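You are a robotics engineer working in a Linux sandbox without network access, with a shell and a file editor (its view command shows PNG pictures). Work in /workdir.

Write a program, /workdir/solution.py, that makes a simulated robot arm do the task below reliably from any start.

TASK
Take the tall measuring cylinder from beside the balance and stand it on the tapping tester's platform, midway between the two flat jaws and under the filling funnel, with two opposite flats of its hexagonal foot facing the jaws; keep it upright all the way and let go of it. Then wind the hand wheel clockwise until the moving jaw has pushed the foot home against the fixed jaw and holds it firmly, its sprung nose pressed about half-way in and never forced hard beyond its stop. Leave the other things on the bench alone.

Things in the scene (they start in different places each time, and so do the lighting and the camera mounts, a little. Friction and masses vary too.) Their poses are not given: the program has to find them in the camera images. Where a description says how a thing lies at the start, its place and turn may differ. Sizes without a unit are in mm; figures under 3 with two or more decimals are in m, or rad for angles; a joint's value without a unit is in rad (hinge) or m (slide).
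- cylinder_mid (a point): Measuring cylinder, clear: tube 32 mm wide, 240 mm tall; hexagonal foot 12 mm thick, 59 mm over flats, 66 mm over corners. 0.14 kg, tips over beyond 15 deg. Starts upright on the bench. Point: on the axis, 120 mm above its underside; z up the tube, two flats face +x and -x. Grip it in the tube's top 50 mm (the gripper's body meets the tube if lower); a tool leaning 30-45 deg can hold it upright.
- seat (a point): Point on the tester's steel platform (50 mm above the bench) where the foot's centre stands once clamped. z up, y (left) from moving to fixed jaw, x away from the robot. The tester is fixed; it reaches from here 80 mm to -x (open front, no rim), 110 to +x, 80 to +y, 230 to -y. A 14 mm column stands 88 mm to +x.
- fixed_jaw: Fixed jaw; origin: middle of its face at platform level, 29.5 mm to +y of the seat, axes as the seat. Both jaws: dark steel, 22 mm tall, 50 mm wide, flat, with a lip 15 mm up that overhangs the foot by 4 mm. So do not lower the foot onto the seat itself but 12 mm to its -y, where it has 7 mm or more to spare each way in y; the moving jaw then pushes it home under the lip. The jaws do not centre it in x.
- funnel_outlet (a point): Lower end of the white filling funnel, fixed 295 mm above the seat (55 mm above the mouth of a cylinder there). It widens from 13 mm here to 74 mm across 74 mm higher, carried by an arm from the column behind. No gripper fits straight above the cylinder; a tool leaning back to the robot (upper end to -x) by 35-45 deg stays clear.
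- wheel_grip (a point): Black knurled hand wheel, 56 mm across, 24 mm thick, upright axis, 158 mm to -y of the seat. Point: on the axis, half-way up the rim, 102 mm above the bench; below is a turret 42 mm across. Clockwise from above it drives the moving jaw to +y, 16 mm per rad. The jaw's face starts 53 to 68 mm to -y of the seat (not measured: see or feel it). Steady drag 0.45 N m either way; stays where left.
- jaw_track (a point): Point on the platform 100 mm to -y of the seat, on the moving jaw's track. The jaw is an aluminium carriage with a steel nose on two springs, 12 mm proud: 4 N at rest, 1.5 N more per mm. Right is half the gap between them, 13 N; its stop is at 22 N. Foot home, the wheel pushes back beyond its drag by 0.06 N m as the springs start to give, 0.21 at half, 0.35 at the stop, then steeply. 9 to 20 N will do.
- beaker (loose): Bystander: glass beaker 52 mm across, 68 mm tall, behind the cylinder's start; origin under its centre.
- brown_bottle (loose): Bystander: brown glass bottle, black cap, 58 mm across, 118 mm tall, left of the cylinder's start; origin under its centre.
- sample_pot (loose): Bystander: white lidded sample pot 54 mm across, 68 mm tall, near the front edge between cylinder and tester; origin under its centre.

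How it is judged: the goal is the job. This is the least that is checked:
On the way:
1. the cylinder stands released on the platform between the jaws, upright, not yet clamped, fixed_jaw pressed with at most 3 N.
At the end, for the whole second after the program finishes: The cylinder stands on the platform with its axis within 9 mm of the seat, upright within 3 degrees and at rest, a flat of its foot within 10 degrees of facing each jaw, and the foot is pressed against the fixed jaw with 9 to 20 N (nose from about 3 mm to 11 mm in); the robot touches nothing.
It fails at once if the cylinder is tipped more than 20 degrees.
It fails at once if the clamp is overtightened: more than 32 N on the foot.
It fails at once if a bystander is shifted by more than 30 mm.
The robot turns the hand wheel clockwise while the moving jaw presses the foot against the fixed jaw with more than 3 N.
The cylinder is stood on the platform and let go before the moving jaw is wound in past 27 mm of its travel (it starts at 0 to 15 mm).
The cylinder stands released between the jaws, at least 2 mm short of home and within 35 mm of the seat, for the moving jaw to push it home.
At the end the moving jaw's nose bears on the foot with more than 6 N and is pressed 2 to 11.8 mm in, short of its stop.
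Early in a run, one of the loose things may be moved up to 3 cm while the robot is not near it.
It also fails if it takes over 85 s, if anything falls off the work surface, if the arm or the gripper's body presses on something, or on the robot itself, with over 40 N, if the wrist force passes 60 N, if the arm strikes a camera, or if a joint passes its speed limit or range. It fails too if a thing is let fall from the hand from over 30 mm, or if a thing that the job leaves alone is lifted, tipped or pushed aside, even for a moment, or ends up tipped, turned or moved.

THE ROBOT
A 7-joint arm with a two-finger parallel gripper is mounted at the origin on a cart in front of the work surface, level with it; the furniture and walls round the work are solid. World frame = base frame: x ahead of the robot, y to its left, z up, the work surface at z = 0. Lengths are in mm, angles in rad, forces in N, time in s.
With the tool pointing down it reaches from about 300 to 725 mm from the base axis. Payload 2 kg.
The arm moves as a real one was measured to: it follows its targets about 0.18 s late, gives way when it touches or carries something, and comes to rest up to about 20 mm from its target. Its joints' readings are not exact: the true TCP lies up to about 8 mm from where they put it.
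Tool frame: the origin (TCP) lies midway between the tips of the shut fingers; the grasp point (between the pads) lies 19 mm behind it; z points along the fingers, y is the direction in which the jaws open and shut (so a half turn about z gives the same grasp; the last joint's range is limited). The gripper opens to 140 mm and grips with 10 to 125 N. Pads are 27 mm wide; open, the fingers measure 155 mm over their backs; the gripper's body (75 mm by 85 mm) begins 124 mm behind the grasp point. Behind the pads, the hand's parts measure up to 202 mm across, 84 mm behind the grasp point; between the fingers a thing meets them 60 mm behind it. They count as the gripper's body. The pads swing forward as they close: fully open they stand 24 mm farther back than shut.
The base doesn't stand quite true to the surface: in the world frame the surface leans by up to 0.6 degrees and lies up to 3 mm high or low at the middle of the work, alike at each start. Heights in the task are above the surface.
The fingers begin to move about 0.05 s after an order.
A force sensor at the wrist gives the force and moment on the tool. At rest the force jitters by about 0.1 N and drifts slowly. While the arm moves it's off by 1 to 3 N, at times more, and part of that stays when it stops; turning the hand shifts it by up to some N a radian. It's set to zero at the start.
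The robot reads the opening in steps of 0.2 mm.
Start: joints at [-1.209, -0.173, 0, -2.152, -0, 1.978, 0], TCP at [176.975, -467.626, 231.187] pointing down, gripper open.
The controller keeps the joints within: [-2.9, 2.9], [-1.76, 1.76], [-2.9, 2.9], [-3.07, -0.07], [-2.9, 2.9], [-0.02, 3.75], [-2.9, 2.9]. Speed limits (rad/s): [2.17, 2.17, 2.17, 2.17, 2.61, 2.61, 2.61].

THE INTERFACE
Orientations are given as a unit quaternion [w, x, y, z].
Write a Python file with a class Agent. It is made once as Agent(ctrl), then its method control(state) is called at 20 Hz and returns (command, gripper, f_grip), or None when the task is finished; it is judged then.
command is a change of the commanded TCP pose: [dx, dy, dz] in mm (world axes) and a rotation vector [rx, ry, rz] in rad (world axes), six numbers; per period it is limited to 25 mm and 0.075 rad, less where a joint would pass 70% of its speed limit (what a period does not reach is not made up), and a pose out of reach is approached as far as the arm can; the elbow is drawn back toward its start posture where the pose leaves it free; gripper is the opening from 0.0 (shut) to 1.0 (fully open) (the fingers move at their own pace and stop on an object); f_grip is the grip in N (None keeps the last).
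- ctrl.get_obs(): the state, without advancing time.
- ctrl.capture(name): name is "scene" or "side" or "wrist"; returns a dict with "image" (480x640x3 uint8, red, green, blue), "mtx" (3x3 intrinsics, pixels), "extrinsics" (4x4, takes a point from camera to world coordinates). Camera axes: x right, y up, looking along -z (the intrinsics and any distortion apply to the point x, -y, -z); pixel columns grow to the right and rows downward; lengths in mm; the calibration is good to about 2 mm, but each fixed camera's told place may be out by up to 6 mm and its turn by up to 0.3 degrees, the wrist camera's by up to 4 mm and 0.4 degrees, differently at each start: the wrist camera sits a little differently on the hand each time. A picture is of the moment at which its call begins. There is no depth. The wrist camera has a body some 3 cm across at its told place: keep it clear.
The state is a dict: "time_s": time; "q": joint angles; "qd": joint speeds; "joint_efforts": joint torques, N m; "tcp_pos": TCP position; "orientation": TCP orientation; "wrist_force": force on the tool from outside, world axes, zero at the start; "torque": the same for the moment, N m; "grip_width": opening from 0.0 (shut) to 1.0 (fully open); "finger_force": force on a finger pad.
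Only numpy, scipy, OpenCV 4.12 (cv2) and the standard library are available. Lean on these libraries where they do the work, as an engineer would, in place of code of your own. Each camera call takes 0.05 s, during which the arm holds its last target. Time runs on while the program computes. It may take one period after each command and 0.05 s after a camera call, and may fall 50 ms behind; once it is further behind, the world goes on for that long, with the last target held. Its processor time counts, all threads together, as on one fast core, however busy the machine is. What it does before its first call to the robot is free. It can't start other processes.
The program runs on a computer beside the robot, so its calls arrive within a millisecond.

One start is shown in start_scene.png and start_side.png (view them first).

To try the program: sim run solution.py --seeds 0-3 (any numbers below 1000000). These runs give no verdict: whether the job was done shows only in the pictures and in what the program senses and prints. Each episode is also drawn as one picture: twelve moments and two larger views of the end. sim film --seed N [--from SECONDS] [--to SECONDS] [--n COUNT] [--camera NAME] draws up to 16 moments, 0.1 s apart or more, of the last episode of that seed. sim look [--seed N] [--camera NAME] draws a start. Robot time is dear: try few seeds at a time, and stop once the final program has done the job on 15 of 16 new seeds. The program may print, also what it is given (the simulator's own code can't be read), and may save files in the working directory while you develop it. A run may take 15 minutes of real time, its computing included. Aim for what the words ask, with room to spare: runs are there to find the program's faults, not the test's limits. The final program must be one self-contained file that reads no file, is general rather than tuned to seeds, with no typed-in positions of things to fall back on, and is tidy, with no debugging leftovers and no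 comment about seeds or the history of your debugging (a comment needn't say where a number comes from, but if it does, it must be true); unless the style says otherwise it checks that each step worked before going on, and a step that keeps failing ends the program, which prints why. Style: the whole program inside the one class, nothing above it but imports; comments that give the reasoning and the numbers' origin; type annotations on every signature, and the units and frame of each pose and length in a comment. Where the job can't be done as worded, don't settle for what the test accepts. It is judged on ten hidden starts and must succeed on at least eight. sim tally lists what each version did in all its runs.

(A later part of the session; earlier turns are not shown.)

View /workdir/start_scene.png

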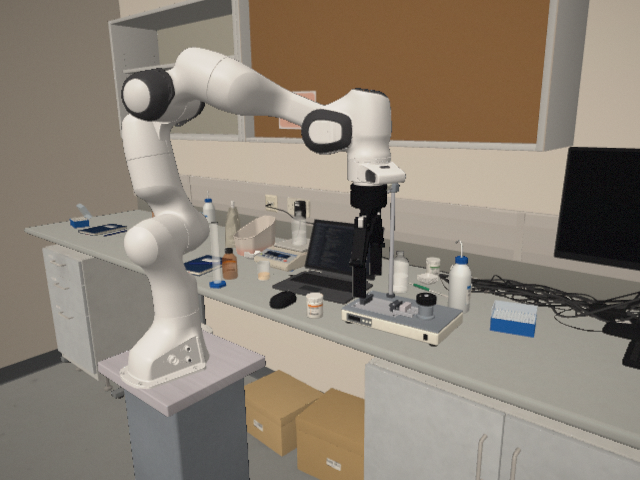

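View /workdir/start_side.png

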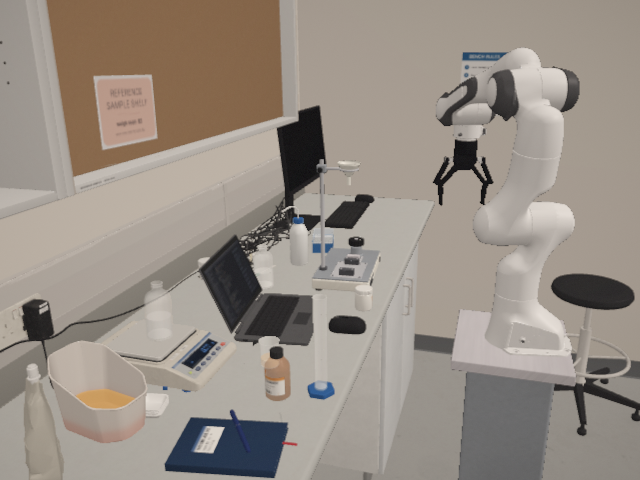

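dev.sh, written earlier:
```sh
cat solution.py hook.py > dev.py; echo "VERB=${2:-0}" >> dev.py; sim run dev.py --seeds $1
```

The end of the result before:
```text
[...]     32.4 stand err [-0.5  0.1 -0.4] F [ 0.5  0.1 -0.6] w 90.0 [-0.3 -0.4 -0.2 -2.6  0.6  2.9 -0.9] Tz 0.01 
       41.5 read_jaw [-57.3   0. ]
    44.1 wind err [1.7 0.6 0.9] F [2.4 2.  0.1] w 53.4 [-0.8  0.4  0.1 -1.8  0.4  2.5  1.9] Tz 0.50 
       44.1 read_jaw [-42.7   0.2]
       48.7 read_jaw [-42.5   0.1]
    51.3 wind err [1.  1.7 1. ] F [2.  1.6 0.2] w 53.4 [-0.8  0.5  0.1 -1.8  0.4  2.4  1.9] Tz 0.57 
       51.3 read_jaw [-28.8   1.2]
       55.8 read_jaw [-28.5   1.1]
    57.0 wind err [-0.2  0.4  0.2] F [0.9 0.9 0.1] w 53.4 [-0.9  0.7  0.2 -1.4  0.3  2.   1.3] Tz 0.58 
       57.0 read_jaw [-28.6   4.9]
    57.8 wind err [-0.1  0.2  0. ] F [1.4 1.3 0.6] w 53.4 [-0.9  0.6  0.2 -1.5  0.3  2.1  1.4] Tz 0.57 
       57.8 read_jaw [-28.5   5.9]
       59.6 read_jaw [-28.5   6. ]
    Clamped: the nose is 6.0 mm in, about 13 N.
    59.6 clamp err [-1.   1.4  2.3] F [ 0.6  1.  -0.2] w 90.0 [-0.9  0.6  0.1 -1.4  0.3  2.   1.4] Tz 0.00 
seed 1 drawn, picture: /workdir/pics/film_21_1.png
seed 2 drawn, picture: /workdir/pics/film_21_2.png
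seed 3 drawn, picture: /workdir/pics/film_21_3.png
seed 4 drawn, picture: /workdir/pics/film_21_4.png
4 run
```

```bash
cd /workdir; cat > chk.py <<'E'
import pickle,sys,cv2,numpy as np
from clear import *
import clear as K
K.l7=np.vstack([K.l7]+[np.c_[0*a+x,y*np.linspace(-1,1,36),0*a+z] for x in(-20,20) for z,y in[(215,65),(235,85),(250,90),(280,70)]])
for i in sys.argv[1:]:
    P,L=pickle.load(open(f'd2/{i}.pkl','rb'));seat=[p[3] for p in P if p[3].any()][2]
    t=np.array([l[0]['time_s'] for l in L[::3]]);ph=[l[3] for l in L];ts=L[ph.index('clamp')][0]['time_s'] if 'clamp' in ph else 99
    full=K.fun;K.fun=full[:-24*36];c1=np.array([K.clear(l[0]['q'],seat,seat[5]) for l in L[::3] if l[0]['time_s']<ts]);K.fun=full
    c2=np.array([K.clear(l[0]['q'],seat,seat[5]) for l in L[::3] if l[0]['time_s']>=ts]+[999]);Q=np.array([l[0]['q'] for l in L])
    o=np.array([l[0]['torque'][2] for l in L])
    print(i,'seat',seat[:2],'yaw %.0f'%np.degrees(seat[5]),'clear %.0f@%.0f %.0f@%.0f'%(c1.min(),t[c1.argmin()],c2.min(),t[len(c1)+c2.argmin()-1]),'q4 %.2f %.2f q6 %.2f q7 %.2f %.2f Tz %.2f'%(Q[:,3].min(),Q[:,3].max(),Q[:,5].max(),Q[:,6].min(),Q[:,6].max(),o.max()))
E
python3 chk.py 40a0c0ef fd99122e aeaeecf9 e19bee33 9fb6ca13
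python3 - <<'E'
import pickle,cv2,numpy as np
P,L=pickle.load(open('d2/aeaeecf9.pkl','rb'))
W=[c['image'] for n,c,st,_,_ in P if 17<st['time_s']<24]
cv2.imwrite('a.png',np.hstack(W)[...,::-1])
E
```

View /workdir/a.png

View /workdir/pics/film_21_3.png

```text
40a0c0ef seat [ 614. -238.] yaw -8 clear 2@24 47@31 q4 -2.70 -1.01 q6 3.04 q7 -1.15 1.93 Tz 0.87
fd99122e seat [ 542. -215.] yaw 7 clear 2@27 32@44 q4 -2.76 -0.93 q6 3.14 q7 -1.30 1.60 Tz 1.06
aeaeecf9 seat [ 618. -240.] yaw -7 clear 2@23 47@34 q4 -2.82 -1.04 q6 2.95 q7 -1.43 1.89 Tz 1.01
e19bee33 seat [ 488. -251.] yaw 1 clear 1@20 32@41 q4 -2.81 -1.07 q6 2.94 q7 -1.33 1.57 Tz 0.95
9fb6ca13 seat [ 621. -235.] yaw -7 clear 1@25 46@34 q4 -2.69 -1.05 q6 3.05 q7 -1.12 1.90 Tz 1.06
```

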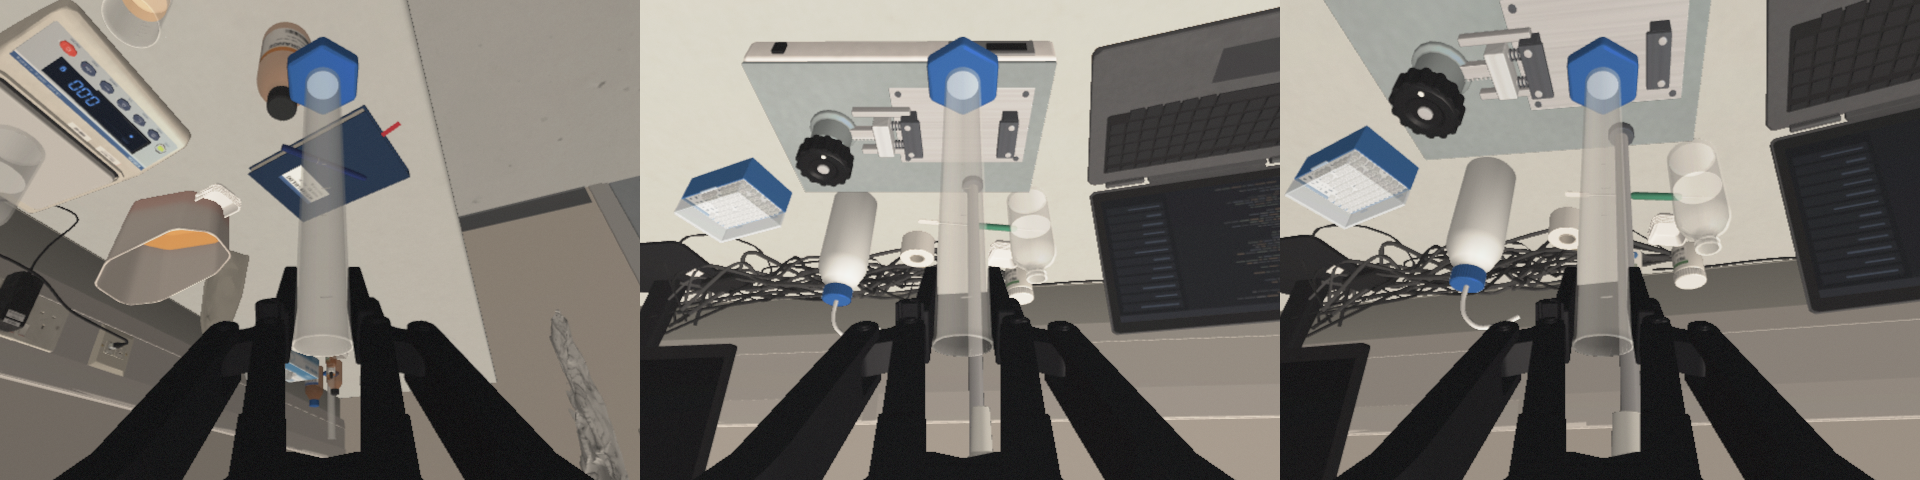

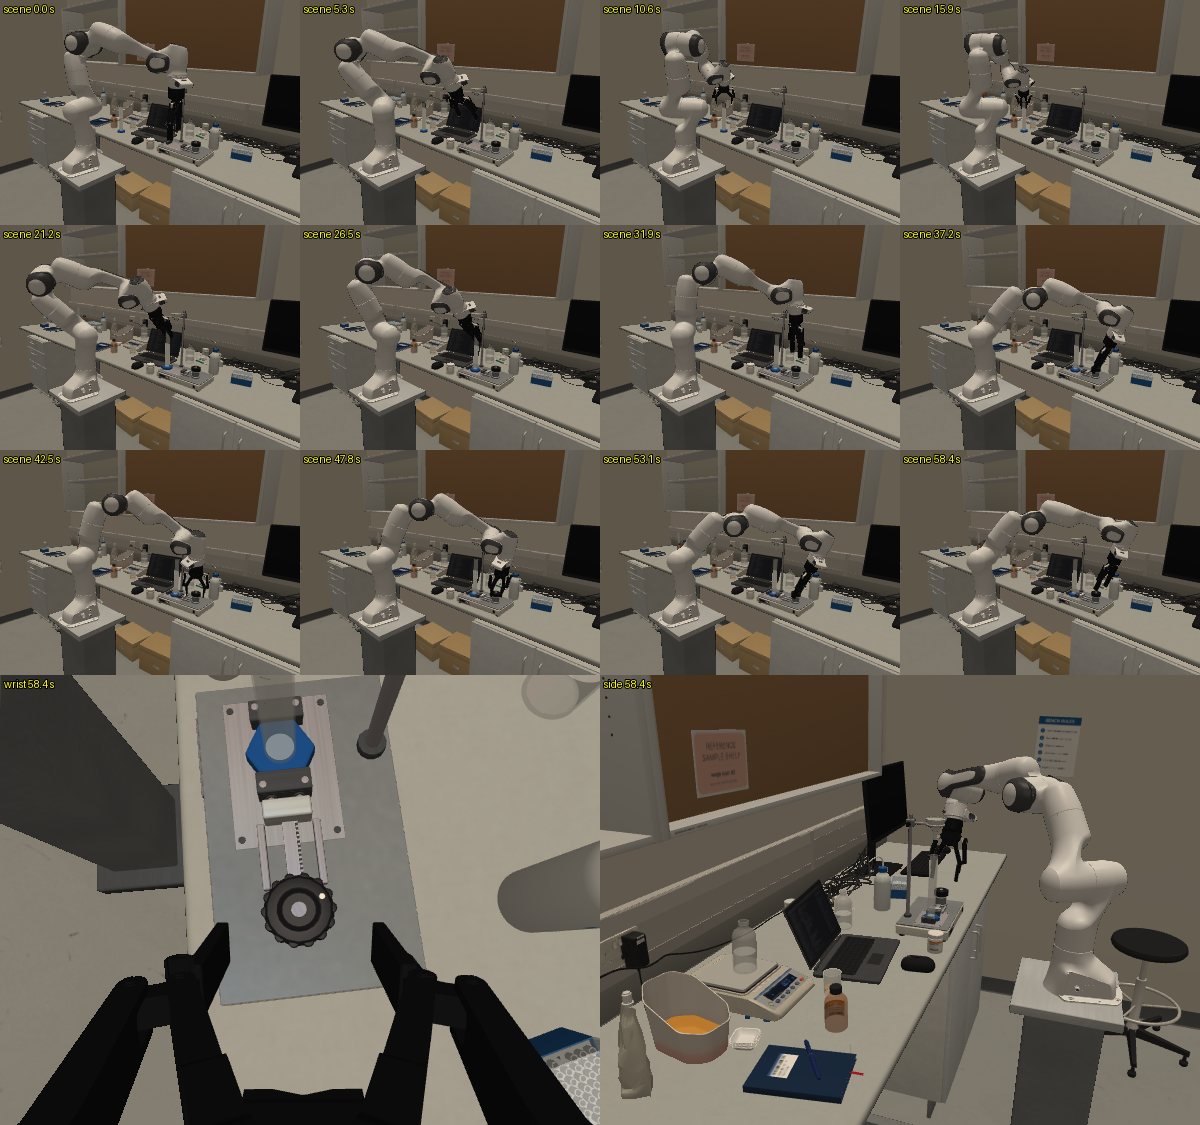

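```bash
cd /workdir; python3 - <<'E'
from ed import *
rep("""                self.hang = self.rot.inv().apply(foot[:3] - self.pos)  # foot from grasp point, tool axes
""","""                self.hang = self.rot.inv().apply(foot[:3] - self.pos)
""")
rep("""                yield from self.settle(5.0)
                if self.find_foot(self.ctrl.capture("wrist"), self.held_foot(), 20.0) is None:
""","""                if abs(self.width - self.TUBE) > 6:
""")
rep("""        yield from self.settle(2.0)
        self.foot_on_tester()
        yield from self.steer(28.0, 3.5)
""","""        yield from self.settle(3.0)
        # Only the tester is fitted here: the foot may be hanging before its dark display.
        self.find_tester(self.ctrl.capture("wrist"))
        # At 28 mm the foot passes over the jaws (22 mm) with the mouth 27 mm under the funnel.
        yield from self.steer(28.0, 3.5)
""")
between("    def held_foot","    def foot_on_tester","")
rep("self.find_foot(shot, self.held_foot(), 20.0)","self.find_foot(shot, self.pos + self.rot.apply(self.hang), 20.0)")
rep("= 19.3, 8.5","= 19.3, 8.0");rep("CARRIAGE_BACK = 28.6","CARRIAGE_BACK = 28.0")
rep("abs(face + self.APOTHEM) > 1.5","abs(face + self.APOTHEM) > 2")
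rep("""            # Drag and the springs at their stop make 0.8 N m, and this speed adds about 0.4.
            if self.state["torque"][2] > 1.3:""","""            # Only a guard against a jam: the moment grows with speed (to about 1.1 N m in a
            # sound stroke), so the force on the foot is set by sight instead.
            if self.state["torque"][2] > 1.5:""")
rep("        # The wheel takes under 1 N m, or 18 N","        # The wheel takes about 1 N m, or 18 N")
rep("""        for self.opening in np.linspace(self.width, opening, count + 1)[1:]:
""","""        for between in np.linspace(self.width, opening, count + 1)[1:]:
            self.opening = between
""")
rep("""        self.job = self.run()
""","""        self.hang = np.zeros(3)  # the held foot from the grasp point, tool axes
        self.skew = 0.0  # the held foot's turn from square with the jaws, about z
        self.job = self.run()
""")
rep("""    def hold(self, seconds: float) -> Steps:
""","""    def hold(self, seconds: float) -> Steps:
        \"\"\"Leaves the commanded pose as it is.\"\"\"
""")
rep("""-> Order | None:
""","""-> Order | None:
        \"\"\"Notes the state and runs the job for one more period; a failed step ends it.\"\"\"
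""")
rep("""    def run(self) -> Steps:
""","""    def run(self) -> Steps:
        \"\"\"The steps in order; each raises RuntimeError if it cannot be made to work.\"\"\"
""")
rep("""            if (yield from self.grip_wheel(rest)):
                wheel = self.pos.copy()  # closing has centred the hand better than sight can
                done = yield from self.stroke(first - self.STROKE_TO, rest)
            else:
                done = False
""","""            done = False
            if (yield from self.grip_wheel(rest)):
                wheel = self.pos.copy()  # closing has centred the hand better than sight can
                done = yield from self.stroke(first - self.STROKE_TO, rest)
""")
save()
E
cat solution.py; sh dev.sh 10-15
```

```text
from collections import deque
from collections.abc import Callable, Generator
from itertools import product
from typing import Any

import cv2
import numpy as np
from scipy.ndimage import map_coordinates
from scipy.optimize import least_squares
from scipy.spatial.transform import Rotation


class Agent:
    """Stands the measuring cylinder in the tapping tester and winds the clamp up.

    The fixed cameras only say where to look. All close work is steered by fitting outlines
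    to wrist pictures that show the foot and the tester together, so that the errors of the
    joints and of the camera's mount drop out of their difference.

    Lengths are in mm, angles in rad, forces in N, moments in N m. A "pose" is
    [x, y, z, roll, pitch, yaw] of a body frame in the world frame. The seat frame is the
    task's; the foot frame lies under the cylinder's axis, with two flats facing +y and -y.
    """

    Shot = dict[str, np.ndarray]  # as returned by ctrl.capture
    Order = tuple[np.ndarray, float, float]  # as returned by control
    Steps = Generator[Order, None, Any]  # a piece of the job: yields one order a period
    Outline = Callable[[Shot, np.ndarray], np.ndarray]

    PERIOD = 0.05  # s
    UP = np.array([0.0, 0.0, 1.0])

    # From the task's description.
    PAD_BACK = 19.0  # grasp point behind the TCP, along the tool's z
    STROKE = 140.0  # full opening of the gripper
    TUBE = 32.0  # diameter
    APOTHEM = 29.5  # foot's axis to a flat; also seat to either jaw face once clamped
    FOOT_THICK = 12.0
    FOOT_WIDTH = 63.0  # between its sizes over flats and over corners
    PLATFORM = 50.0  # seat above the bench
    SET_DOWN = np.array([0.0, -12.0, 0.0])  # seat frame: clear of both jaws' lips
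    WHEEL = np.array([0.0, -158.0, 52.0])  # seat frame: the wheel's grip point
    WHEEL_WIDTH = 56.0
    LEAD = 16.0  # jaw travel per rad of the wheel
    SPRING_GAP = 12.0  # nose to carriage at rest; half of it gives 13 N
    JAW_TOP = 22.0  # seat frame z

    # Measured in wrist pictures; seat frame. Each edge runs with its brighter side to
    # the right as seen from above.
    TESTER_EDGES = np.array([
        [(-79.3, 78.5, -5.0), (-79.3, -229.5, -5.0)],  # dark deck on the paler case and bench
        [(109.0, 78.5, -1.1), (-79.3, 78.5, -1.1)],
        [(109.0, -229.5, -1.1), (109.0, 78.5, -1.1)],
        [(-79.3, -229.5, -1.1), (109.0, -229.5, -1.1)],
        [(-51.6, -88.9, -1.7), (-51.6, 61.1, -1.7)],  # bright platform on the deck
        [(-51.6, 61.1, 0.0), (52.1, 61.1, 0.0)],
        [(52.1, 61.1, 0.0), (52.1, -88.9, 0.0)],
        [(-34.0, -88.9, 0.0), (-51.6, -88.9, 0.0)],
        [(-24.7, 46.3, 0.0), (-24.7, 29.5, 0.0)],  # dark fixed jaw on the platform
        [(25.0, 46.3, 21.0), (-25.0, 46.3, 21.0)],
    ])
    FOOT_SEEN = 29.05  # axis to flat as the foot's outline shows in the pictures
    SCREW_X, SCREW_BACK = 19.3, 8.0  # the nose's bright screws: off its middle, behind its face
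    CARRIAGE_BACK = 28.0  # the carriage's front edge behind the nose's face, springs at rest

    WRIST_BACK = 333.0  # the arm's last bend behind the grasp point, along the tool's z
    GRIP_HEIGHT = 212.0  # foot frame z: about the middle of the tube's top 50 mm
    OPEN = 90.0  # opening that frees tube or wheel with room to move
    CARRY_LEAN = np.radians(42)  # within the 35-45 deg that clear the funnel
    # With the tool upright on the wheel, the forearm's end (130 mm to the left of the wrist)
    # would meet the funnel. So the hand leans away from it, and winds in strokes that keep
    # the heading of that lean between these two angles (seat frame, about z).
    WIND_LEAN = np.radians(-22)
    STROKE_FROM, STROKE_TO = np.radians(-85), np.radians(-158)

    def __init__(self, ctrl: Any) -> None:
        self.ctrl = ctrl
        self.opening, self.grip = self.STROKE, 30.0  # mm and N, sent with every order
        self.seat = np.zeros(6)  # pose of the seat frame, refreshed from each wrist picture
        self.hang = np.zeros(3)  # the held foot from the grasp point, tool axes
        self.skew = 0.0  # the held foot's turn from square with the jaws, about z
        self.job = self.run()

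    def control(self, state: dict[str, Any]) -> Order | None:
        """Notes the state and runs the job for one more period; a failed step ends it."""
        self.state = state
        self.rot = Rotation.from_quat(state["orientation"], scalar_first=True)  # tool to world
        self.pos = state["tcp_pos"] - self.rot.apply(self.PAD_BACK * self.UP)  # grasp point, world
        self.force = np.asarray(state["wrist_force"])  # world axes
        self.width = state["grip_width"] * self.STROKE
        try:
            return next(self.job, None)
        except RuntimeError as why:
            print(f"Stopped at {state['time_s']:.1f} s: {why}")
            return None

    # ------------------------------------------------------------------ the job

    def run(self) -> Steps:
        """The steps in order; each raises RuntimeError if it cannot be made to work."""
        self.rebase()
        foot = yield from self.survey()
        yield from self.pick(foot)
        yield from self.carry()
        yield from self.stand()
        yield from self.clamp()

    def survey(self) -> Steps:
        """Finds the tester; returns the foot's rough place (world)."""
        for _ in range(3):
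            # Raised, the hand no longer hides the wheel from the scene camera.
            yield from self.move(self.aim + 70 * self.UP, self.aim_rot)
            yield from self.settle(10.0)
            shots = [self.ctrl.capture(name) for name in ("side", "scene")]
            foot = self.locate(shots, self.blue_masks, self.FOOT_THICK / 2, self.FOOT_WIDTH, unique=True)
            wheel = self.locate(shots, self.dark_masks, self.PLATFORM + self.WHEEL[2], self.WHEEL_WIDTH, unique=False)
            if foot is not None and wheel is not None:
                break
        else:
            raise RuntimeError("the fixed cameras do not show both the blue foot and the hand wheel")

        # From here the whole deck shows above the fingertips, and the hand is short of the funnel.
        for back in (130, 150, 115):
            yield from self.move(wheel + [-back, 110, 165], self.tool(0.0, np.radians(36)))
            yield from self.settle(3.0)
            shot = self.ctrl.capture("wrist")
            guess = self.search(shot, self.tester_outline, np.r_[wheel - self.WHEEL, 0, 0, 0], self.WHEEL,
                                np.arange(-24, 25, 4), np.radians(np.arange(-30, 31, 2)))
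            self.seat, support = self.fit(shot, self.tester_outline, guess, (15, 15, 5, 0.012, 0.012, 0.1))
            if support > 0.55:
                return foot
        raise RuntimeError("the tester's outline does not fit the wrist picture")

    def pick(self, rough: np.ndarray) -> Steps:
        """Grips the cylinder that stands near `rough` (world) and lifts it."""
        self.opening = 110.0
        for _ in range(3):
            # First look from where the fingertips pass well above the tube's mouth.
            bearing = np.arctan2(rough[1], rough[0])
            rot = self.tool(bearing, self.CARRY_LEAN)
            above = np.r_[rough[:2], self.GRIP_HEIGHT] - rot.apply(110 * self.UP)
            yield from self.move(above, rot, around_base=True)
            yield from self.settle(3.0)
            foot = self.find_foot(self.ctrl.capture("wrist"), np.r_[rough[:2], 0], 90.0)
            if foot is None:
                continue
            # Closing across two flats puts them face to the jaws when the tool leans to the
            # seat's -x. Of the six such headings the one nearest the bearing is easiest to reach.
            rough = foot[:3]
            rot = self.tool(bearing + self.hex_turn(foot[5] - bearing), self.CARRY_LEAN)
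            yield from self.move(rough + self.GRIP_HEIGHT * self.UP - rot.apply(60 * self.UP), rot)
            yield from self.settle(2.0)
            foot = self.find_foot(self.ctrl.capture("wrist"), rough, 45.0)
            if foot is None:
                continue
            yield from self.move(foot[:3] + self.GRIP_HEIGHT * self.UP, rot, speed=90)
            yield from self.settle(1.0)
            # The last part of the closing is slow, so that an off-centre pad cannot knock the tube.
            yield from self.fingers(self.TUBE + 22, 150)
            yield from self.fingers(self.TUBE - 12, 35)
            self.opening, self.grip = 0.0, 45.0
            yield from self.hold(0.3)
            if abs(self.width - self.TUBE) < 6:
                self.rebase()
                self.hang = self.rot.inv().apply(foot[:3] - self.pos)
                # Straight up until the foot is above the tallest bystander (118 mm).
                yield from self.move(self.aim + 140 * self.UP, rot, speed=260)
                if abs(self.width - self.TUBE) > 6:
                    raise RuntimeError("the cylinder did not come up with the hand")
                return
            yield from self.fingers(110.0, 100)
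            yield from self.move(self.aim - rot.apply(110 * self.UP), rot)
        raise RuntimeError("could not find and grip the cylinder")

    def carry(self) -> Steps:
        """Brings the foot to the tester's open front, then in between the jaws, just aloft."""
        rot = self.tool(self.seat[5], self.CARRY_LEAN)
        # 45 mm over the platform the foot clears the sample pot (68 mm tall) and the tube's
        # mouth is still below the funnel.
        front = self.to_world(self.seat, self.SET_DOWN + [-95, 0, 45])
        yield from self.move(front - rot.apply(self.hang), rot, around_base=True)
        yield from self.settle(3.0)
        # Only the tester is fitted here: the foot may be hanging before its dark display.
        self.find_tester(self.ctrl.capture("wrist"))
        # At 28 mm the foot passes over the jaws (22 mm) with the mouth 27 mm under the funnel.
        yield from self.steer(28.0, 3.5)

    def stand(self) -> Steps:
        """Lowers the foot until the platform bears it, checks its place and lets go."""
        for _ in range(3):
            yield from self.steer(8.0, 2.0)
            touched = yield from self.touch_down(22.0)
            miss = self.foot_on_tester() - self.SET_DOWN
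            # A foot caught on a lip would stand 22 mm high.
            if touched and abs(miss[2]) < 8 and np.hypot(*miss[:2]) < 4 and abs(self.skew) < np.radians(5):
                break
            yield from self.move(self.aim + 8 * self.UP, self.aim_rot)
        else:
            raise RuntimeError("could not stand the foot between the jaws")
        self.grip = 15.0
        yield from self.fingers(self.TUBE + 14, 30)
        yield from self.fingers(self.OPEN, 150)
        self.rebase()
        yield from self.move(self.to_world(np.r_[self.aim, self.seat[3:]], [-85, 0, 20]), self.aim_rot, speed=200)
        yield from self.settle(5.0)
        shot = self.ctrl.capture("wrist")
        self.find_tester(shot)
        if self.find_foot(shot, self.to_world(self.seat, self.SET_DOWN), 15.0) is None:
            raise RuntimeError("the cylinder did not stay where it was stood")

    def clamp(self) -> Steps:
        """Winds the wheel, stroke by stroke, until the nose is seen to be half-way in."""
        # Along the tester's front first, so that the hand turns over clear of tube and funnel.
        yield from self.move(self.to_world(self.seat, self.WHEEL + [-50, -25, 115]),
                             self.tool(self.seat[5] - np.radians(35), np.radians(5)))
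        first = self.first_heading()
        rot = self.tool(self.seat[5] + first, self.WIND_LEAN)
        yield from self.move(self.to_world(self.seat, self.WHEEL) - rot.apply(55 * self.UP), rot)
        yield from self.settle(4.0)
        self.find_tester(self.ctrl.capture("wrist"))
        wheel = self.to_world(self.seat, self.WHEEL)
        for _ in range(7):
            yield from self.move(wheel, rot, speed=140)
            yield from self.settle(3.0)
            rest = self.force.copy()
            done = False
            if (yield from self.grip_wheel(rest)):
                wheel = self.pos.copy()  # closing has centred the hand better than sight can
                done = yield from self.stroke(first - self.STROKE_TO, rest)
            yield from self.fingers(self.OPEN, 120)
            self.rebase()
            if done:
                break
        else:
            raise RuntimeError("the wheel does not bring the jaw home")
        yield from self.move(self.aim - self.aim_rot.apply(60 * self.UP), self.aim_rot, speed=200)
        yield from self.settle(5.0)
        face, pressed = self.read_jaw()
        if abs(face + self.APOTHEM) > 2 or not 3.5 < pressed < 10:
            raise RuntimeError(f"the clamp is not as it should be (face at {face:.1f} mm, nose {pressed:.1f} mm in)")
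        print(f"Clamped: the nose is {pressed:.1f} mm in, about {4 + 1.5 * pressed:.0f} N.")

    def grip_wheel(self, rest: np.ndarray) -> Steps:
        """Closes on the rim, yielding to any force beyond `rest` (world); returns whether it holds."""
        self.grip = 30.0
        yield from self.fingers(self.WHEEL_WIDTH + 14, 150)
        yield from self.fingers(self.WHEEL_WIDTH - 10, 50, rest)
        # The wheel takes about 1 N m, or 18 N of friction at each pad: 70 N leaves room to spare.
        self.opening, self.grip = 0.0, 70.0
        yield from self.hold(0.2)
        return abs(self.width - self.WHEEL_WIDTH) < 8

    def stroke(self, room: float, rest: np.ndarray) -> Steps:
        """Winds by up to `room` with the present grip; returns whether the clamp is now right."""
        expected = None  # where the last turn should have left the carriage
        for _ in range(4):
            face, pressed = self.read_jaw()
            if expected is not None and face + pressed > expected + 4:
                raise RuntimeError("the jaw is seen farther on than the wheel can have taken it")
            # Once the springs give, their gap alone tells the force; before that the way home is added.
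            to_go = self.SPRING_GAP / 2 - pressed + (-self.APOTHEM - face if pressed < 2 else 0.0)
            if abs(to_go) < 1.0:
                return True
            turn = min(to_go / self.LEAD, room)
            if room < 0.02 and to_go > 0:
                break
            yield from self.wind(turn, rest)
            room -= turn
            expected = face + pressed + turn * self.LEAD
        return False

    def first_heading(self) -> float:
        """Where a stroke can begin (seat frame): leaning outwards, a far wheel is beyond reach."""
        wheel = self.to_world(self.seat, self.WHEEL)
        for heading in np.arange(self.STROKE_FROM, self.STROKE_TO + 0.4, -0.03):
            wrist = wheel - self.tool(self.seat[5] + heading, self.WIND_LEAN).apply(self.WRIST_BACK * self.UP)
            # At 760 mm from the shoulder, 333 mm up, the elbow is still bent by about 0.7 rad.
< truncated lines 278-572 >
...ges = np.stack([ring, np.roll(ring, -1, axis=0)], axis=1)
        return edges[edges[:, 0, 2] == edges[:, 1, 2]]

    def stations(self, shot: Shot, pose: np.ndarray, edges: np.ndarray) -> tuple[np.ndarray, np.ndarray]:
        """Points along the edges (body frame), with unit steps in the picture to their bright side."""
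        points, normals = [], []
        for (start, end), ends in zip(edges, self.project(shot, self.to_world(pose, edges))):
            along = (ends[1] - ends[0]) / np.linalg.norm(ends[1] - ends[0])
            # The corners are rounded, so they are left out.
            shares = np.linspace(0.15, 0.85, int(1.6 * np.sqrt(np.linalg.norm(end - start))))
            points.extend(start + shares[:, None] * (end - start))
            normals.extend([(-along[1], along[0])] * len(shares))
        return np.array(points), np.array(normals)

    def search(self, shot: Shot, outline: Outline, pose: np.ndarray, pivot: np.ndarray, shifts: np.ndarray,
               turns: np.ndarray) -> np.ndarray:
        """The pose with most contrast across its outline, on a grid of level `shifts` (world x and y)
        and `turns` about the upright through `pivot` (body frame)."""
        red = self.brightness(shot, 1.5)
        offsets = np.array([(x, y, 0.0) for x in shifts for y in shifts])
        best, best_score = pose, -np.inf
        for turn in turns:
            trial = pose + [0, 0, 0, 0, 0, turn]
            trial[:3] += self.to_world(pose, pivot) - self.to_world(trial, pivot)
            points, normals = self.stations(shot, trial, outline(shot, trial))
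            pixels = self.project(shot, self.to_world(trial, points) + offsets[:, None])
            rise = self.sample(red, pixels + 2 * normals) - self.sample(red, pixels - 2 * normals)
            score = np.tanh(np.nan_to_num(rise) / 15).mean(axis=1)  # saturated: no one edge may dominate
            if score.max() > best_score:
                best, best_score = trial + np.r_[offsets[score.argmax()], 0, 0, 0], score.max()
        return best

    def trace(self, red: np.ndarray, pixels: np.ndarray, normals: np.ndarray,
              reach: int) -> tuple[np.ndarray, np.ndarray]:
        """The steepest rise within `reach` pixels along each normal, and whether it is a real edge."""
        steps = np.arange(-reach, reach + 0.1, 0.25)
        line = pixels[:, None] + steps[:, None] * normals[:, None]
        rise = np.nan_to_num(self.sample(red, line + normals[:, None]) - self.sample(red, line - normals[:, None]))
        peak, top = rise.argmax(axis=1), rise.max(axis=1)
        weight = (np.abs(steps - steps[peak][:, None]) <= 1) * np.maximum(rise - 0.6 * top[:, None], 1e-9)
        found = (top > 6) & (peak > 0) & (peak < len(steps) - 1)
        return pixels + (weight @ steps / weight.sum(axis=1))[:, None] * normals, found

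    def fit(self, shot: Shot, outline: Outline, guess: np.ndarray, doubt: tuple[float, ...],
            reaches: tuple[int, ...] = (6, 3, 2)) -> tuple[np.ndarray, float]:
        """Fits a pose to the picture's edges, sought within ever fewer pixels of the outline.

        `doubt` is the uncertainty of each number of `guess`. Returns the pose and the share of
        the outline that lies on an edge.
        """
        red = self.brightness(shot, 0.6)
        pose = guess
        for reach in reaches:
            points, normals = self.stations(shot, pose, outline(shot, pose))
            edge, found = self.trace(red, self.project(shot, self.to_world(pose, points)), normals, reach)

            def misfit(trial: np.ndarray) -> np.ndarray:
                """Pixel gaps, levelled off so that hidden stretches do no harm, and the guess's pull."""
                gap = ((self.project(shot, self.to_world(trial, points)) - edge) * normals).sum(axis=1)[found]
                return np.r_[np.arctan(gap * 3 / reach) * reach / 3, 0.7 * (trial - guess) / doubt]

            result = least_squares(misfit, pose, x_scale=[1, 1, 1, 0.01, 0.01, 0.01], max_nfev=10)
            pose = result.x
        return pose, np.sum(np.abs(result.fun[:-6]) < 0.6) / len(points)
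seed 10: ran (63.83 s, 0.13 s of it while the program computed)
  peaks (forces smoothed over 0.04 s; joint_speed as a share of its limit): {'wrist_N': 7.36, 'joint_speed': 0.39}
  printed:
    id 483e45ed
    4.5 survey err [-0.9  2.3 -1.5] F [ 0.  -0.6 -0.2] w 139.9 [-0.6 -0.4 -0.2 -2.6  0.6  2.5 -1.3] Tz 0.02 [472.5 326.    6. ]
    16.3 pick err [0.4 0.5 1.9] F [ 1.1 -0.3 -0.8] w 30.6 [ 0.3 -0.7  0.2 -2.7  0.3  2.7 -0.2] Tz 0.07 
       22.9 foot_on_tester [  2.4 -14.3  29.9] 0.2 hang [-141.    -0.4  154.3]
    22.9 carry err [ 1.1 -1.6  1.3] F [-0.3 -0.6 -1.5] w 30.6 [-0.  -0.2 -0.5 -2.4  0.6  2.8 -1. ] Tz 0.03 
       24.5 foot_on_tester [  0.8 -13.1   7.6] -0.1 hang [-141.    -0.4  154.2]
    26.2 touch_down err [0. 0. 0.] F [-0.6 -0.2  2.3] w 30.6 [-0.2 -0.2 -0.3 -2.4  0.9  2.8 -1.2] Tz 0.07 True
       26.2 foot_on_tester [  0.2 -12.7   0.5] -0.0 hang [-142.2   -0.4  153. ]
    28.8 stand err [-0.4  1.1  0.5] F [ 0.  -0.3 -0.3] w 90.0 [-0.4 -0.4 -0.2 -2.6  0.8  2.7 -1.2] Tz 0.05 
       37.6 read_jaw [-66.1  -0.3]
    40.0 wind err [0.  2.1 0.7] F [2.3 0.5 0.6] w 53.2 [-0.9  0.4  0.1 -1.8  0.4  2.4  1.7] Tz 0.42 
       40.0 read_jaw [-53.   0.]
       45.0 read_jaw [-52.8  -0.1]
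    47.4 wind err [-1.   3.4  0.8] F [2.  0.6 0.2] w 53.2 [-0.9  0.5  0.1 -1.8  0.4  2.4  1.7] Tz 0.43 
       47.4 read_jaw [-39.5  -0.1]
       52.3 read_jaw [-39.5   0.1]
    54.7 wind err [-2.3  4.8  0.8] F [0.9 0.6 0.8] w 53.0 [-0.9  0.5  0.1 -1.8  0.4  2.4  1.7] Tz 0.62 
       54.7 read_jaw [-29.4   3.4]
       59.6 read_jaw [-29.2   3.3]
    60.7 wind err [-1.1  0.8  0.1] F [ 2.1 -0.6  0.4] w 52.9 [-1.   0.7  0.2 -1.4  0.3  1.9  1.2] Tz 0.32 
       60.7 read_jaw [-29.3   5.8]
       62.5 read_jaw [-29.4   5.9]
    Clamped: the nose is 5.9 mm in, about 13 N.
    62.5 clamp err [-1.2  2.   3.6] F [0.1 0.3 0.2] w 90.0 [-1.   0.7  0.1 -1.3  0.3  1.8  1.2] Tz 0.01 
seed 11: ran (51.58 s, 0.13 s of it while the program computed)
  peaks (forces smoothed over 0.04 s; joint_speed as a share of its limit): {'wrist_N': 6.89, 'joint_speed': 0.63}
  printed:
    id 9f781baf
    4.3 survey err [-0.3  2.   1.3] F [-0.1 -0.1  0.2] w 139.9 [-0.7 -0.5 -0.3 -2.6  0.6  2.4 -1.3] Tz 0.03 [542.1 405.1   6. ]
    17.5 pick err [0.8 2.1 0.7] F [ 0.9  0.  -0.9] w 30.6 [ 0.6 -0.1 -0.  -2.1  0.7  2.5 -1.1] Tz 0.02 
       23.7 foot_on_tester [  1.1 -11.1  27.2] -0.3 hang [-141.8   -3.1  156.9]
    23.7 carry err [ 0.6 -1.4 -0.8] F [-0.5  0.7 -0.8] w 30.6 [-0.2 -0.4 -0.4 -2.5  0.5  2.8 -0.9] Tz 0.04 
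       25.6 foot_on_tester [  1.4 -11.9   7.5] 0.3 hang [-141.8   -3.1  156.7]
    27.4 touch_down err [0. 0. 0.] F [-1.1  0.1  3.5] w 30.6 [-0.2 -0.3 -0.4 -2.6  0.7  2.9 -1.1] Tz 0.04 True
       27.4 foot_on_tester [ -0.8 -11.8   0.3] 0.1 hang [-143.2   -3.3  155.2]
    30.0 stand err [-0.6 -1.   0.9] F [-0.5  0.   0.3] w 90.0 [-0.4 -0.6 -0.3 -2.7  0.6  2.8 -1.1] Tz -0.00 
       38.4 read_jaw [-54.2   0.1]
    41.7 wind err [-0.3  2.7  0.5] F [0.7 0.8 0.6] w 53.2 [-0.9  0.3  0.1 -2.   0.5  2.4  1.7] Tz 0.54 
       41.7 read_jaw [-33.5   0.2]
       46.4 read_jaw [-33.6   0.4]
    48.3 wind err [-1.9  1.5 -0. ] F [-0.1  0.6  0.6] w 53.2 [-1.   0.6  0.1 -1.6  0.3  2.   1.1] Tz 0.65 
       48.3 read_jaw [-29.3   5.7]
       50.2 read_jaw [-28.9   5.6]
    Clamped: the nose is 5.6 mm in, about 12 N.
    50.2 clamp err [-1.   1.3  2. ] F [-0.3  0.1  0.1] w 90.0 [-1.   0.5  0.1 -1.5  0.3  1.9  1.2] Tz 0.01 
seed 12: ran (49.85 s, 0.1 s of it while the program computed)
  peaks (forces smoothed over 0.04 s; joint_speed as a share of its limit): {'wrist_N': 7.89, 'joint_speed': 0.52}
  printed:
    id 91f904e1
    4.8 survey err [-0.8  1.7 -0.9] F [-0.3  0.  -0.1] w 139.9 [-0.5 -0.6 -0.2 -2.7  0.5  2.5 -1.1] Tz 0.02 [554.6 256.4   6. ]
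    16.4 pick err [ 0.7  1.8 -0.9] F [ 0.1  0.6 -1.3] w 30.2 [ 0.5 -0.4 -0.1 -2.4  0.6  2.6 -1. ] Tz 0.01 
       21.4 foot_on_tester [  0.1 -14.   27.1] -0.2 hang [-141.1   -1.6  157.2]
    21.4 carry err [ 0.4 -1.5 -0.9] F [-0.4  0.5 -1.1] w 30.2 [-0.1 -0.4 -0.3 -2.5  0.5  2.9 -0.8] Tz 0.04 
       23.3 foot_on_tester [  0.9 -13.5   7.4] 0.2 hang [-141.    -1.7  157. ]
    25.1 touch_down err [0. 0. 0.] F [-0.8  0.6  1.9] w 30.2 [-0.  -0.3 -0.4 -2.6  0.6  2.9 -0.9] Tz 0.08 True
       25.1 foot_on_tester [ -0.3 -10.9  -0.3] 0.1 hang [-142.1   -1.8  155.7]
    27.7 stand err [-0.3  0.8  0.7] F [-0.5 -0.1  0.2] w 90.0 [-0.3 -0.6 -0.3 -2.8  0.5  2.8 -0.9] Tz 0.02 
       36.1 read_jaw [-58.4  -0.1]
    39.5 wind err [1.8 1.3 0.7] F [1.9 1.4 1.5] w 52.9 [-0.8  0.3  0.1 -2.   0.5  2.5  1.8] Tz 0.46 
       39.5 read_jaw [-38.    0.1]
       44.1 read_jaw [-37.8   0. ]
    46.6 wind err [-0.6  1.8  0.3] F [0.5 1.7 1.1] w 52.9 [-0.9  0.4  0.1 -1.8  0.4  2.2  1.4] Tz 0.67 
       46.6 read_jaw [-29.2   5.8]
       48.5 read_jaw [-29.    5.6]
    Clamped: the nose is 5.6 mm in, about 12 N.
    48.5 clamp err [-1.9  1.6  2.4] F [-0.2  0.5  0.3] w 90.0 [-0.9  0.3  0.1 -1.8  0.4  2.1  1.5] Tz -0.00 
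seed 13: ran (58.12 s, 0.12 s of it while the program computed)
  peaks (forces smoothed over 0.04 s; joint_speed as a share of its limit): {'wrist_N': 7.33, 'joint_speed': 0.43}
  printed:
    id 6691fea1
    4.8 survey err [-0.2  2.7 -1.3] F [ 0.1 -0.2  0. ] w 139.9 [-0.7 -0.4 -0.2 -2.5  0.6  2.4 -1.4] Tz 0.01 [467.9 367.    6. ]
    17.6 pick err [0.4 1.  1.5] F [ 1.2 -1.1 -1. ] w 30.2 [ 0.7 -0.5 -0.2 -2.5  0.4  2.7 -0.7] Tz 0.02 
       23.6 foot_on_tester [  2.8 -13.9  28.5] -0.5 hang [-141.1   -5.1  154.7]
    23.6 carry err [ 1.4 -0.7 -0.2] F [-0.  -0.1 -1.7] w 30.2 [-0.1 -0.3 -0.6 -2.4  0.6  2.7 -1.1] Tz 0.01 
       24.9 foot_on_tester [  0.1 -13.7   7.1] -0.1 hang [-141.1   -5.1  154.7]
    26.5 touch_down err [0. 0. 0.] F [-0.6  0.5  1.9] w 30.2 [-0.2 -0.2 -0.4 -2.5  0.8  2.7 -1.3] Tz 0.09 True
       26.5 foot_on_tester [  0.1 -11.7   0.3] -0.0 hang [-142.4   -5.3  153.7]
    29.1 stand err [-0.2 -0.   0.7] F [ 0.5 -1.2 -0.6] w 90.0 [-0.5 -0.5 -0.3 -2.6  0.7  2.6 -1.3] Tz 0.00 
       37.8 read_jaw [-64.6  -0.2]
    40.5 wind err [0.8 1.4 0.6] F [2.2 1.3 0.4] w 53.0 [-0.9  0.4  0.1 -1.8  0.5  2.3  1.7] Tz 0.49 
       40.5 read_jaw [-48.9  -0.1]
       45.0 read_jaw [-48.8   0. ]
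    47.8 wind err [-0.9  3.1  0.7] F [1.6 1.2 0.4] w 52.9 [-1.   0.4  0.1 -1.8  0.4  2.3  1.7] Tz 0.52 
       47.8 read_jaw [-33.3   0.3]
       53.0 read_jaw [-33.    0.3]
    54.9 wind err [-2.4  2.5  0.2] F [ 1.2 -0.3 -0.1] w 52.9 [-1.   0.6  0.1 -1.6  0.4  2.1  1.3] Tz 0.50 
       54.9 read_jaw [-29.2   5.7]
       56.7 read_jaw [-29.1   5.6]
    Clamped: the nose is 5.6 mm in, about 12 N.
    56.7 clamp err [-1.7  1.6  2.2] F [0.8 0.2 0. ] w 90.0 [-1.   0.5  0.1 -1.5  0.3  2.   1.4] Tz 0.00 
seed 14: ran (60.32 s, 0.17 s of it while the program computed)
  peaks (forces smoothed over 0.04 s; joint_speed as a share of its limit): {'wrist_N': 7.42, 'joint_speed': 0.39}
  printed:
    id 0996e312
    4.5 survey err [-0.5  2.7 -1.1] F [0.4 0.3 0.2] w 139.9 [-0.7 -0.5 -0.3 -2.6  0.6  2.4 -1.4] Tz 0.00 [478.9 335.6   6. ]
    17.7 pick err [ 1.1  2.  -0.3] F [ 0.   0.5 -1.3] w 30.4 [ 0.6 -0.4 -0.1 -2.4  0.6  2.6 -0.9] Tz 0.01 
       25.4 foot_on_tester [  1.8 -16.4  27.5] 0.1 hang [-140.8   -3.3  157.6]
       26.4 foot_on_tester [  0.3 -15.   28.1] -0.0 hang [-140.8   -3.3  157.4]
    26.4 carry err [ 0.5 -2.7 -0. ] F [ 0.4 -0.1 -1.7] w 30.4 [-0.4 -0.3 -0.4 -2.4  0.8  2.5 -1.4] Tz 0.01 
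       27.8 foot_on_tester [ -1.  -12.2   6.9] -0.1 hang [-140.8   -3.3  157.5]
    29.5 touch_down err [0. 0. 0.] F [-0.4  0.1  1.9] w 30.4 [-0.5 -0.3 -0.3 -2.4  0.9  2.5 -1.5] Tz 0.07 True
       29.5 foot_on_tester [  1.  -12.5   0.8] -0.1 hang [-141.8   -3.4  156.4]
    32.1 stand err [ 0.1 -0.7  0.4] F [ 0.3  0.2 -0.3] w 90.0 [-0.7 -0.4 -0.3 -2.5  0.8  2.3 -1.6] Tz -0.01 
       40.8 read_jaw [-61.7  -0.1]
    43.3 wind err [-0.1  1.5  0.3] F [2.  0.8 0.4] w 53.0 [-1.   0.5  0.1 -1.8  0.4  2.3  1.5] Tz 0.41 
       43.3 read_jaw [-48.2   0. ]
       48.3 read_jaw [-47.9   0.1]
    50.8 wind err [-1.9  3.1  0.4] F [ 1.2  0.2 -0.6] w 53.0 [-1.   0.5  0.1 -1.8  0.4  2.2  1.5] Tz 0.38 
       50.8 read_jaw [-34.1   0. ]
       55.1 read_jaw [-34.1   0.4]
    57.1 wind err [-3.1  2.9  0.2] F [-0.1  0.8  0.7] w 53.0 [-1.   0.5  0.1 -1.6  0.4  2.1  1.3] Tz 0.70 
       57.1 read_jaw [-29.6   5.9]
       59.0 read_jaw [-29.4   5.8]
    Clamped: the nose is 5.8 mm in, about 13 N.
    59.0 clamp err [-1.2  1.3  1.9] F [-0.1  0.3 -0.4] w 90.0 [-1.1  0.5  0.1 -1.6  0.4  2.   1.3] Tz 0.01 
seed 15: ran (66.27 s, 0.27 s of it while the program computed)
  peaks (forces smoothed over 0.04 s; joint_speed as a share of its limit): {'wrist_N': 7.42, 'joint_speed': 0.38}
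  printed:
    id 4b2e9688
    4.8 survey err [0.  1.3 0.3] F [-0.3  0.1 -0.4] w 139.9 [-0.6 -0.4 -0.2 -2.5  0.6  2.5 -1.3] Tz 0.01 [470.9 232.3   6. ]
    17.5 pick err [ 1.2 -0.7 -1.9] F [-1.1 -0.6 -1. ] w 30.4 [ 0.1 -0.6  0.4 -2.6 -0.2  2.6  0.7] Tz 0.01 
       25.1 foot_on_tester [ -0.2 -13.7  28. ] 0.4 hang [-144.8    1.8  156.9]
    25.1 carry err [ 0.1 -0.6  0.7] F [-0.6  0.1 -1.2] w 30.4 [ 0.1 -0.3 -0.7 -2.3  0.6  2.6 -1.3] Tz 0.02 
       26.2 foot_on_tester [  1.1 -12.5   7.7] 0.1 hang [-144.8    1.8  157. ]
    27.8 touch_down err [0. 0. 0.] F [-1.3  0.6  1.8] w 30.4 [-0.2 -0.2 -0.4 -2.4  0.9  2.6 -1.4] Tz 0.12 True
       27.8 foot_on_tester [  1.4 -14.7   0.7] -0.4 hang [-145.6    1.6  155.9]
    30.4 stand err [-0.5  0.6  0.3] F [-0.6 -0.2  0.6] w 90.0 [-0.5 -0.4 -0.3 -2.5  0.8  2.5 -1.5] Tz 0.01 
       39.5 read_jaw [-67.4   0.3]
    41.5 wind err [0.1 1.3 0.4] F [ 2.5 -0.4  1.5] w 52.9 [-0.9  0.5  0.1 -1.7  0.4  2.3  1.6] Tz 0.32 
       41.5 read_jaw [-57.6   0.3]
       45.0 read_jaw [-57.5   0.4]
    46.9 wind err [-0.3  1.5  0.5] F [0.2 0.7 1.4] w 52.9 [-0.9  0.5  0.1 -1.7  0.4  2.2  1.6] Tz 0.59 
       46.9 read_jaw [-47.8   0.6]
       50.3 read_jaw [-47.7   0.7]
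    52.3 wind err [-0.1  1.4  0.5] F [1.4 0.8 1.1] w 52.7 [-0.9  0.5  0.1 -1.7  0.4  2.2  1.6] Tz 0.52 
       52.3 read_jaw [-37.9   1. ]
       56.4 read_jaw [-37.7   0.8]
    58.4 wind err [-0.4  1.7  0.5] F [ 1.4 -0.1  0.8] w 52.7 [-0.9  0.5  0.1 -1.7  0.4  2.2  1.6] Tz 0.57 
       58.4 read_jaw [-29.6   2.3]
       61.8 read_jaw [-29.3   2.1]
    63.0 wind err [-0.4  0.5  0.1] F [0.6 0.3 1.1] w 52.7 [-0.9  0.7  0.2 -1.4  0.3  2.   1.3] Tz 0.65 
       63.0 read_jaw [-29.3   5.7]
       64.8 read_jaw [-29.3   5.7]
    Clamped: the nose is 5.7 mm in, about 13 N.
    64.8 clamp err [-0.2  1.3  2.6] F [ 0.1 -0.4  0.4] w 90.0 [-1.   0.6  0.2 -1.3  0.3  1.9  1.3] Tz 0.02 
seed 10 drawn, picture: /workdir/pics/film_27_10.png
seed 11 drawn, picture: /workdir/pics/film_27_11.png
seed 12 drawn, picture: /workdir/pics/film_27_12.png
seed 13 drawn, picture: /workdir/pics/film_27_13.png
seed 14 drawn, picture: /workdir/pics/film_27_14.png
seed 15 drawn, picture: /workdir/pics/film_27_15.png
6 run
```

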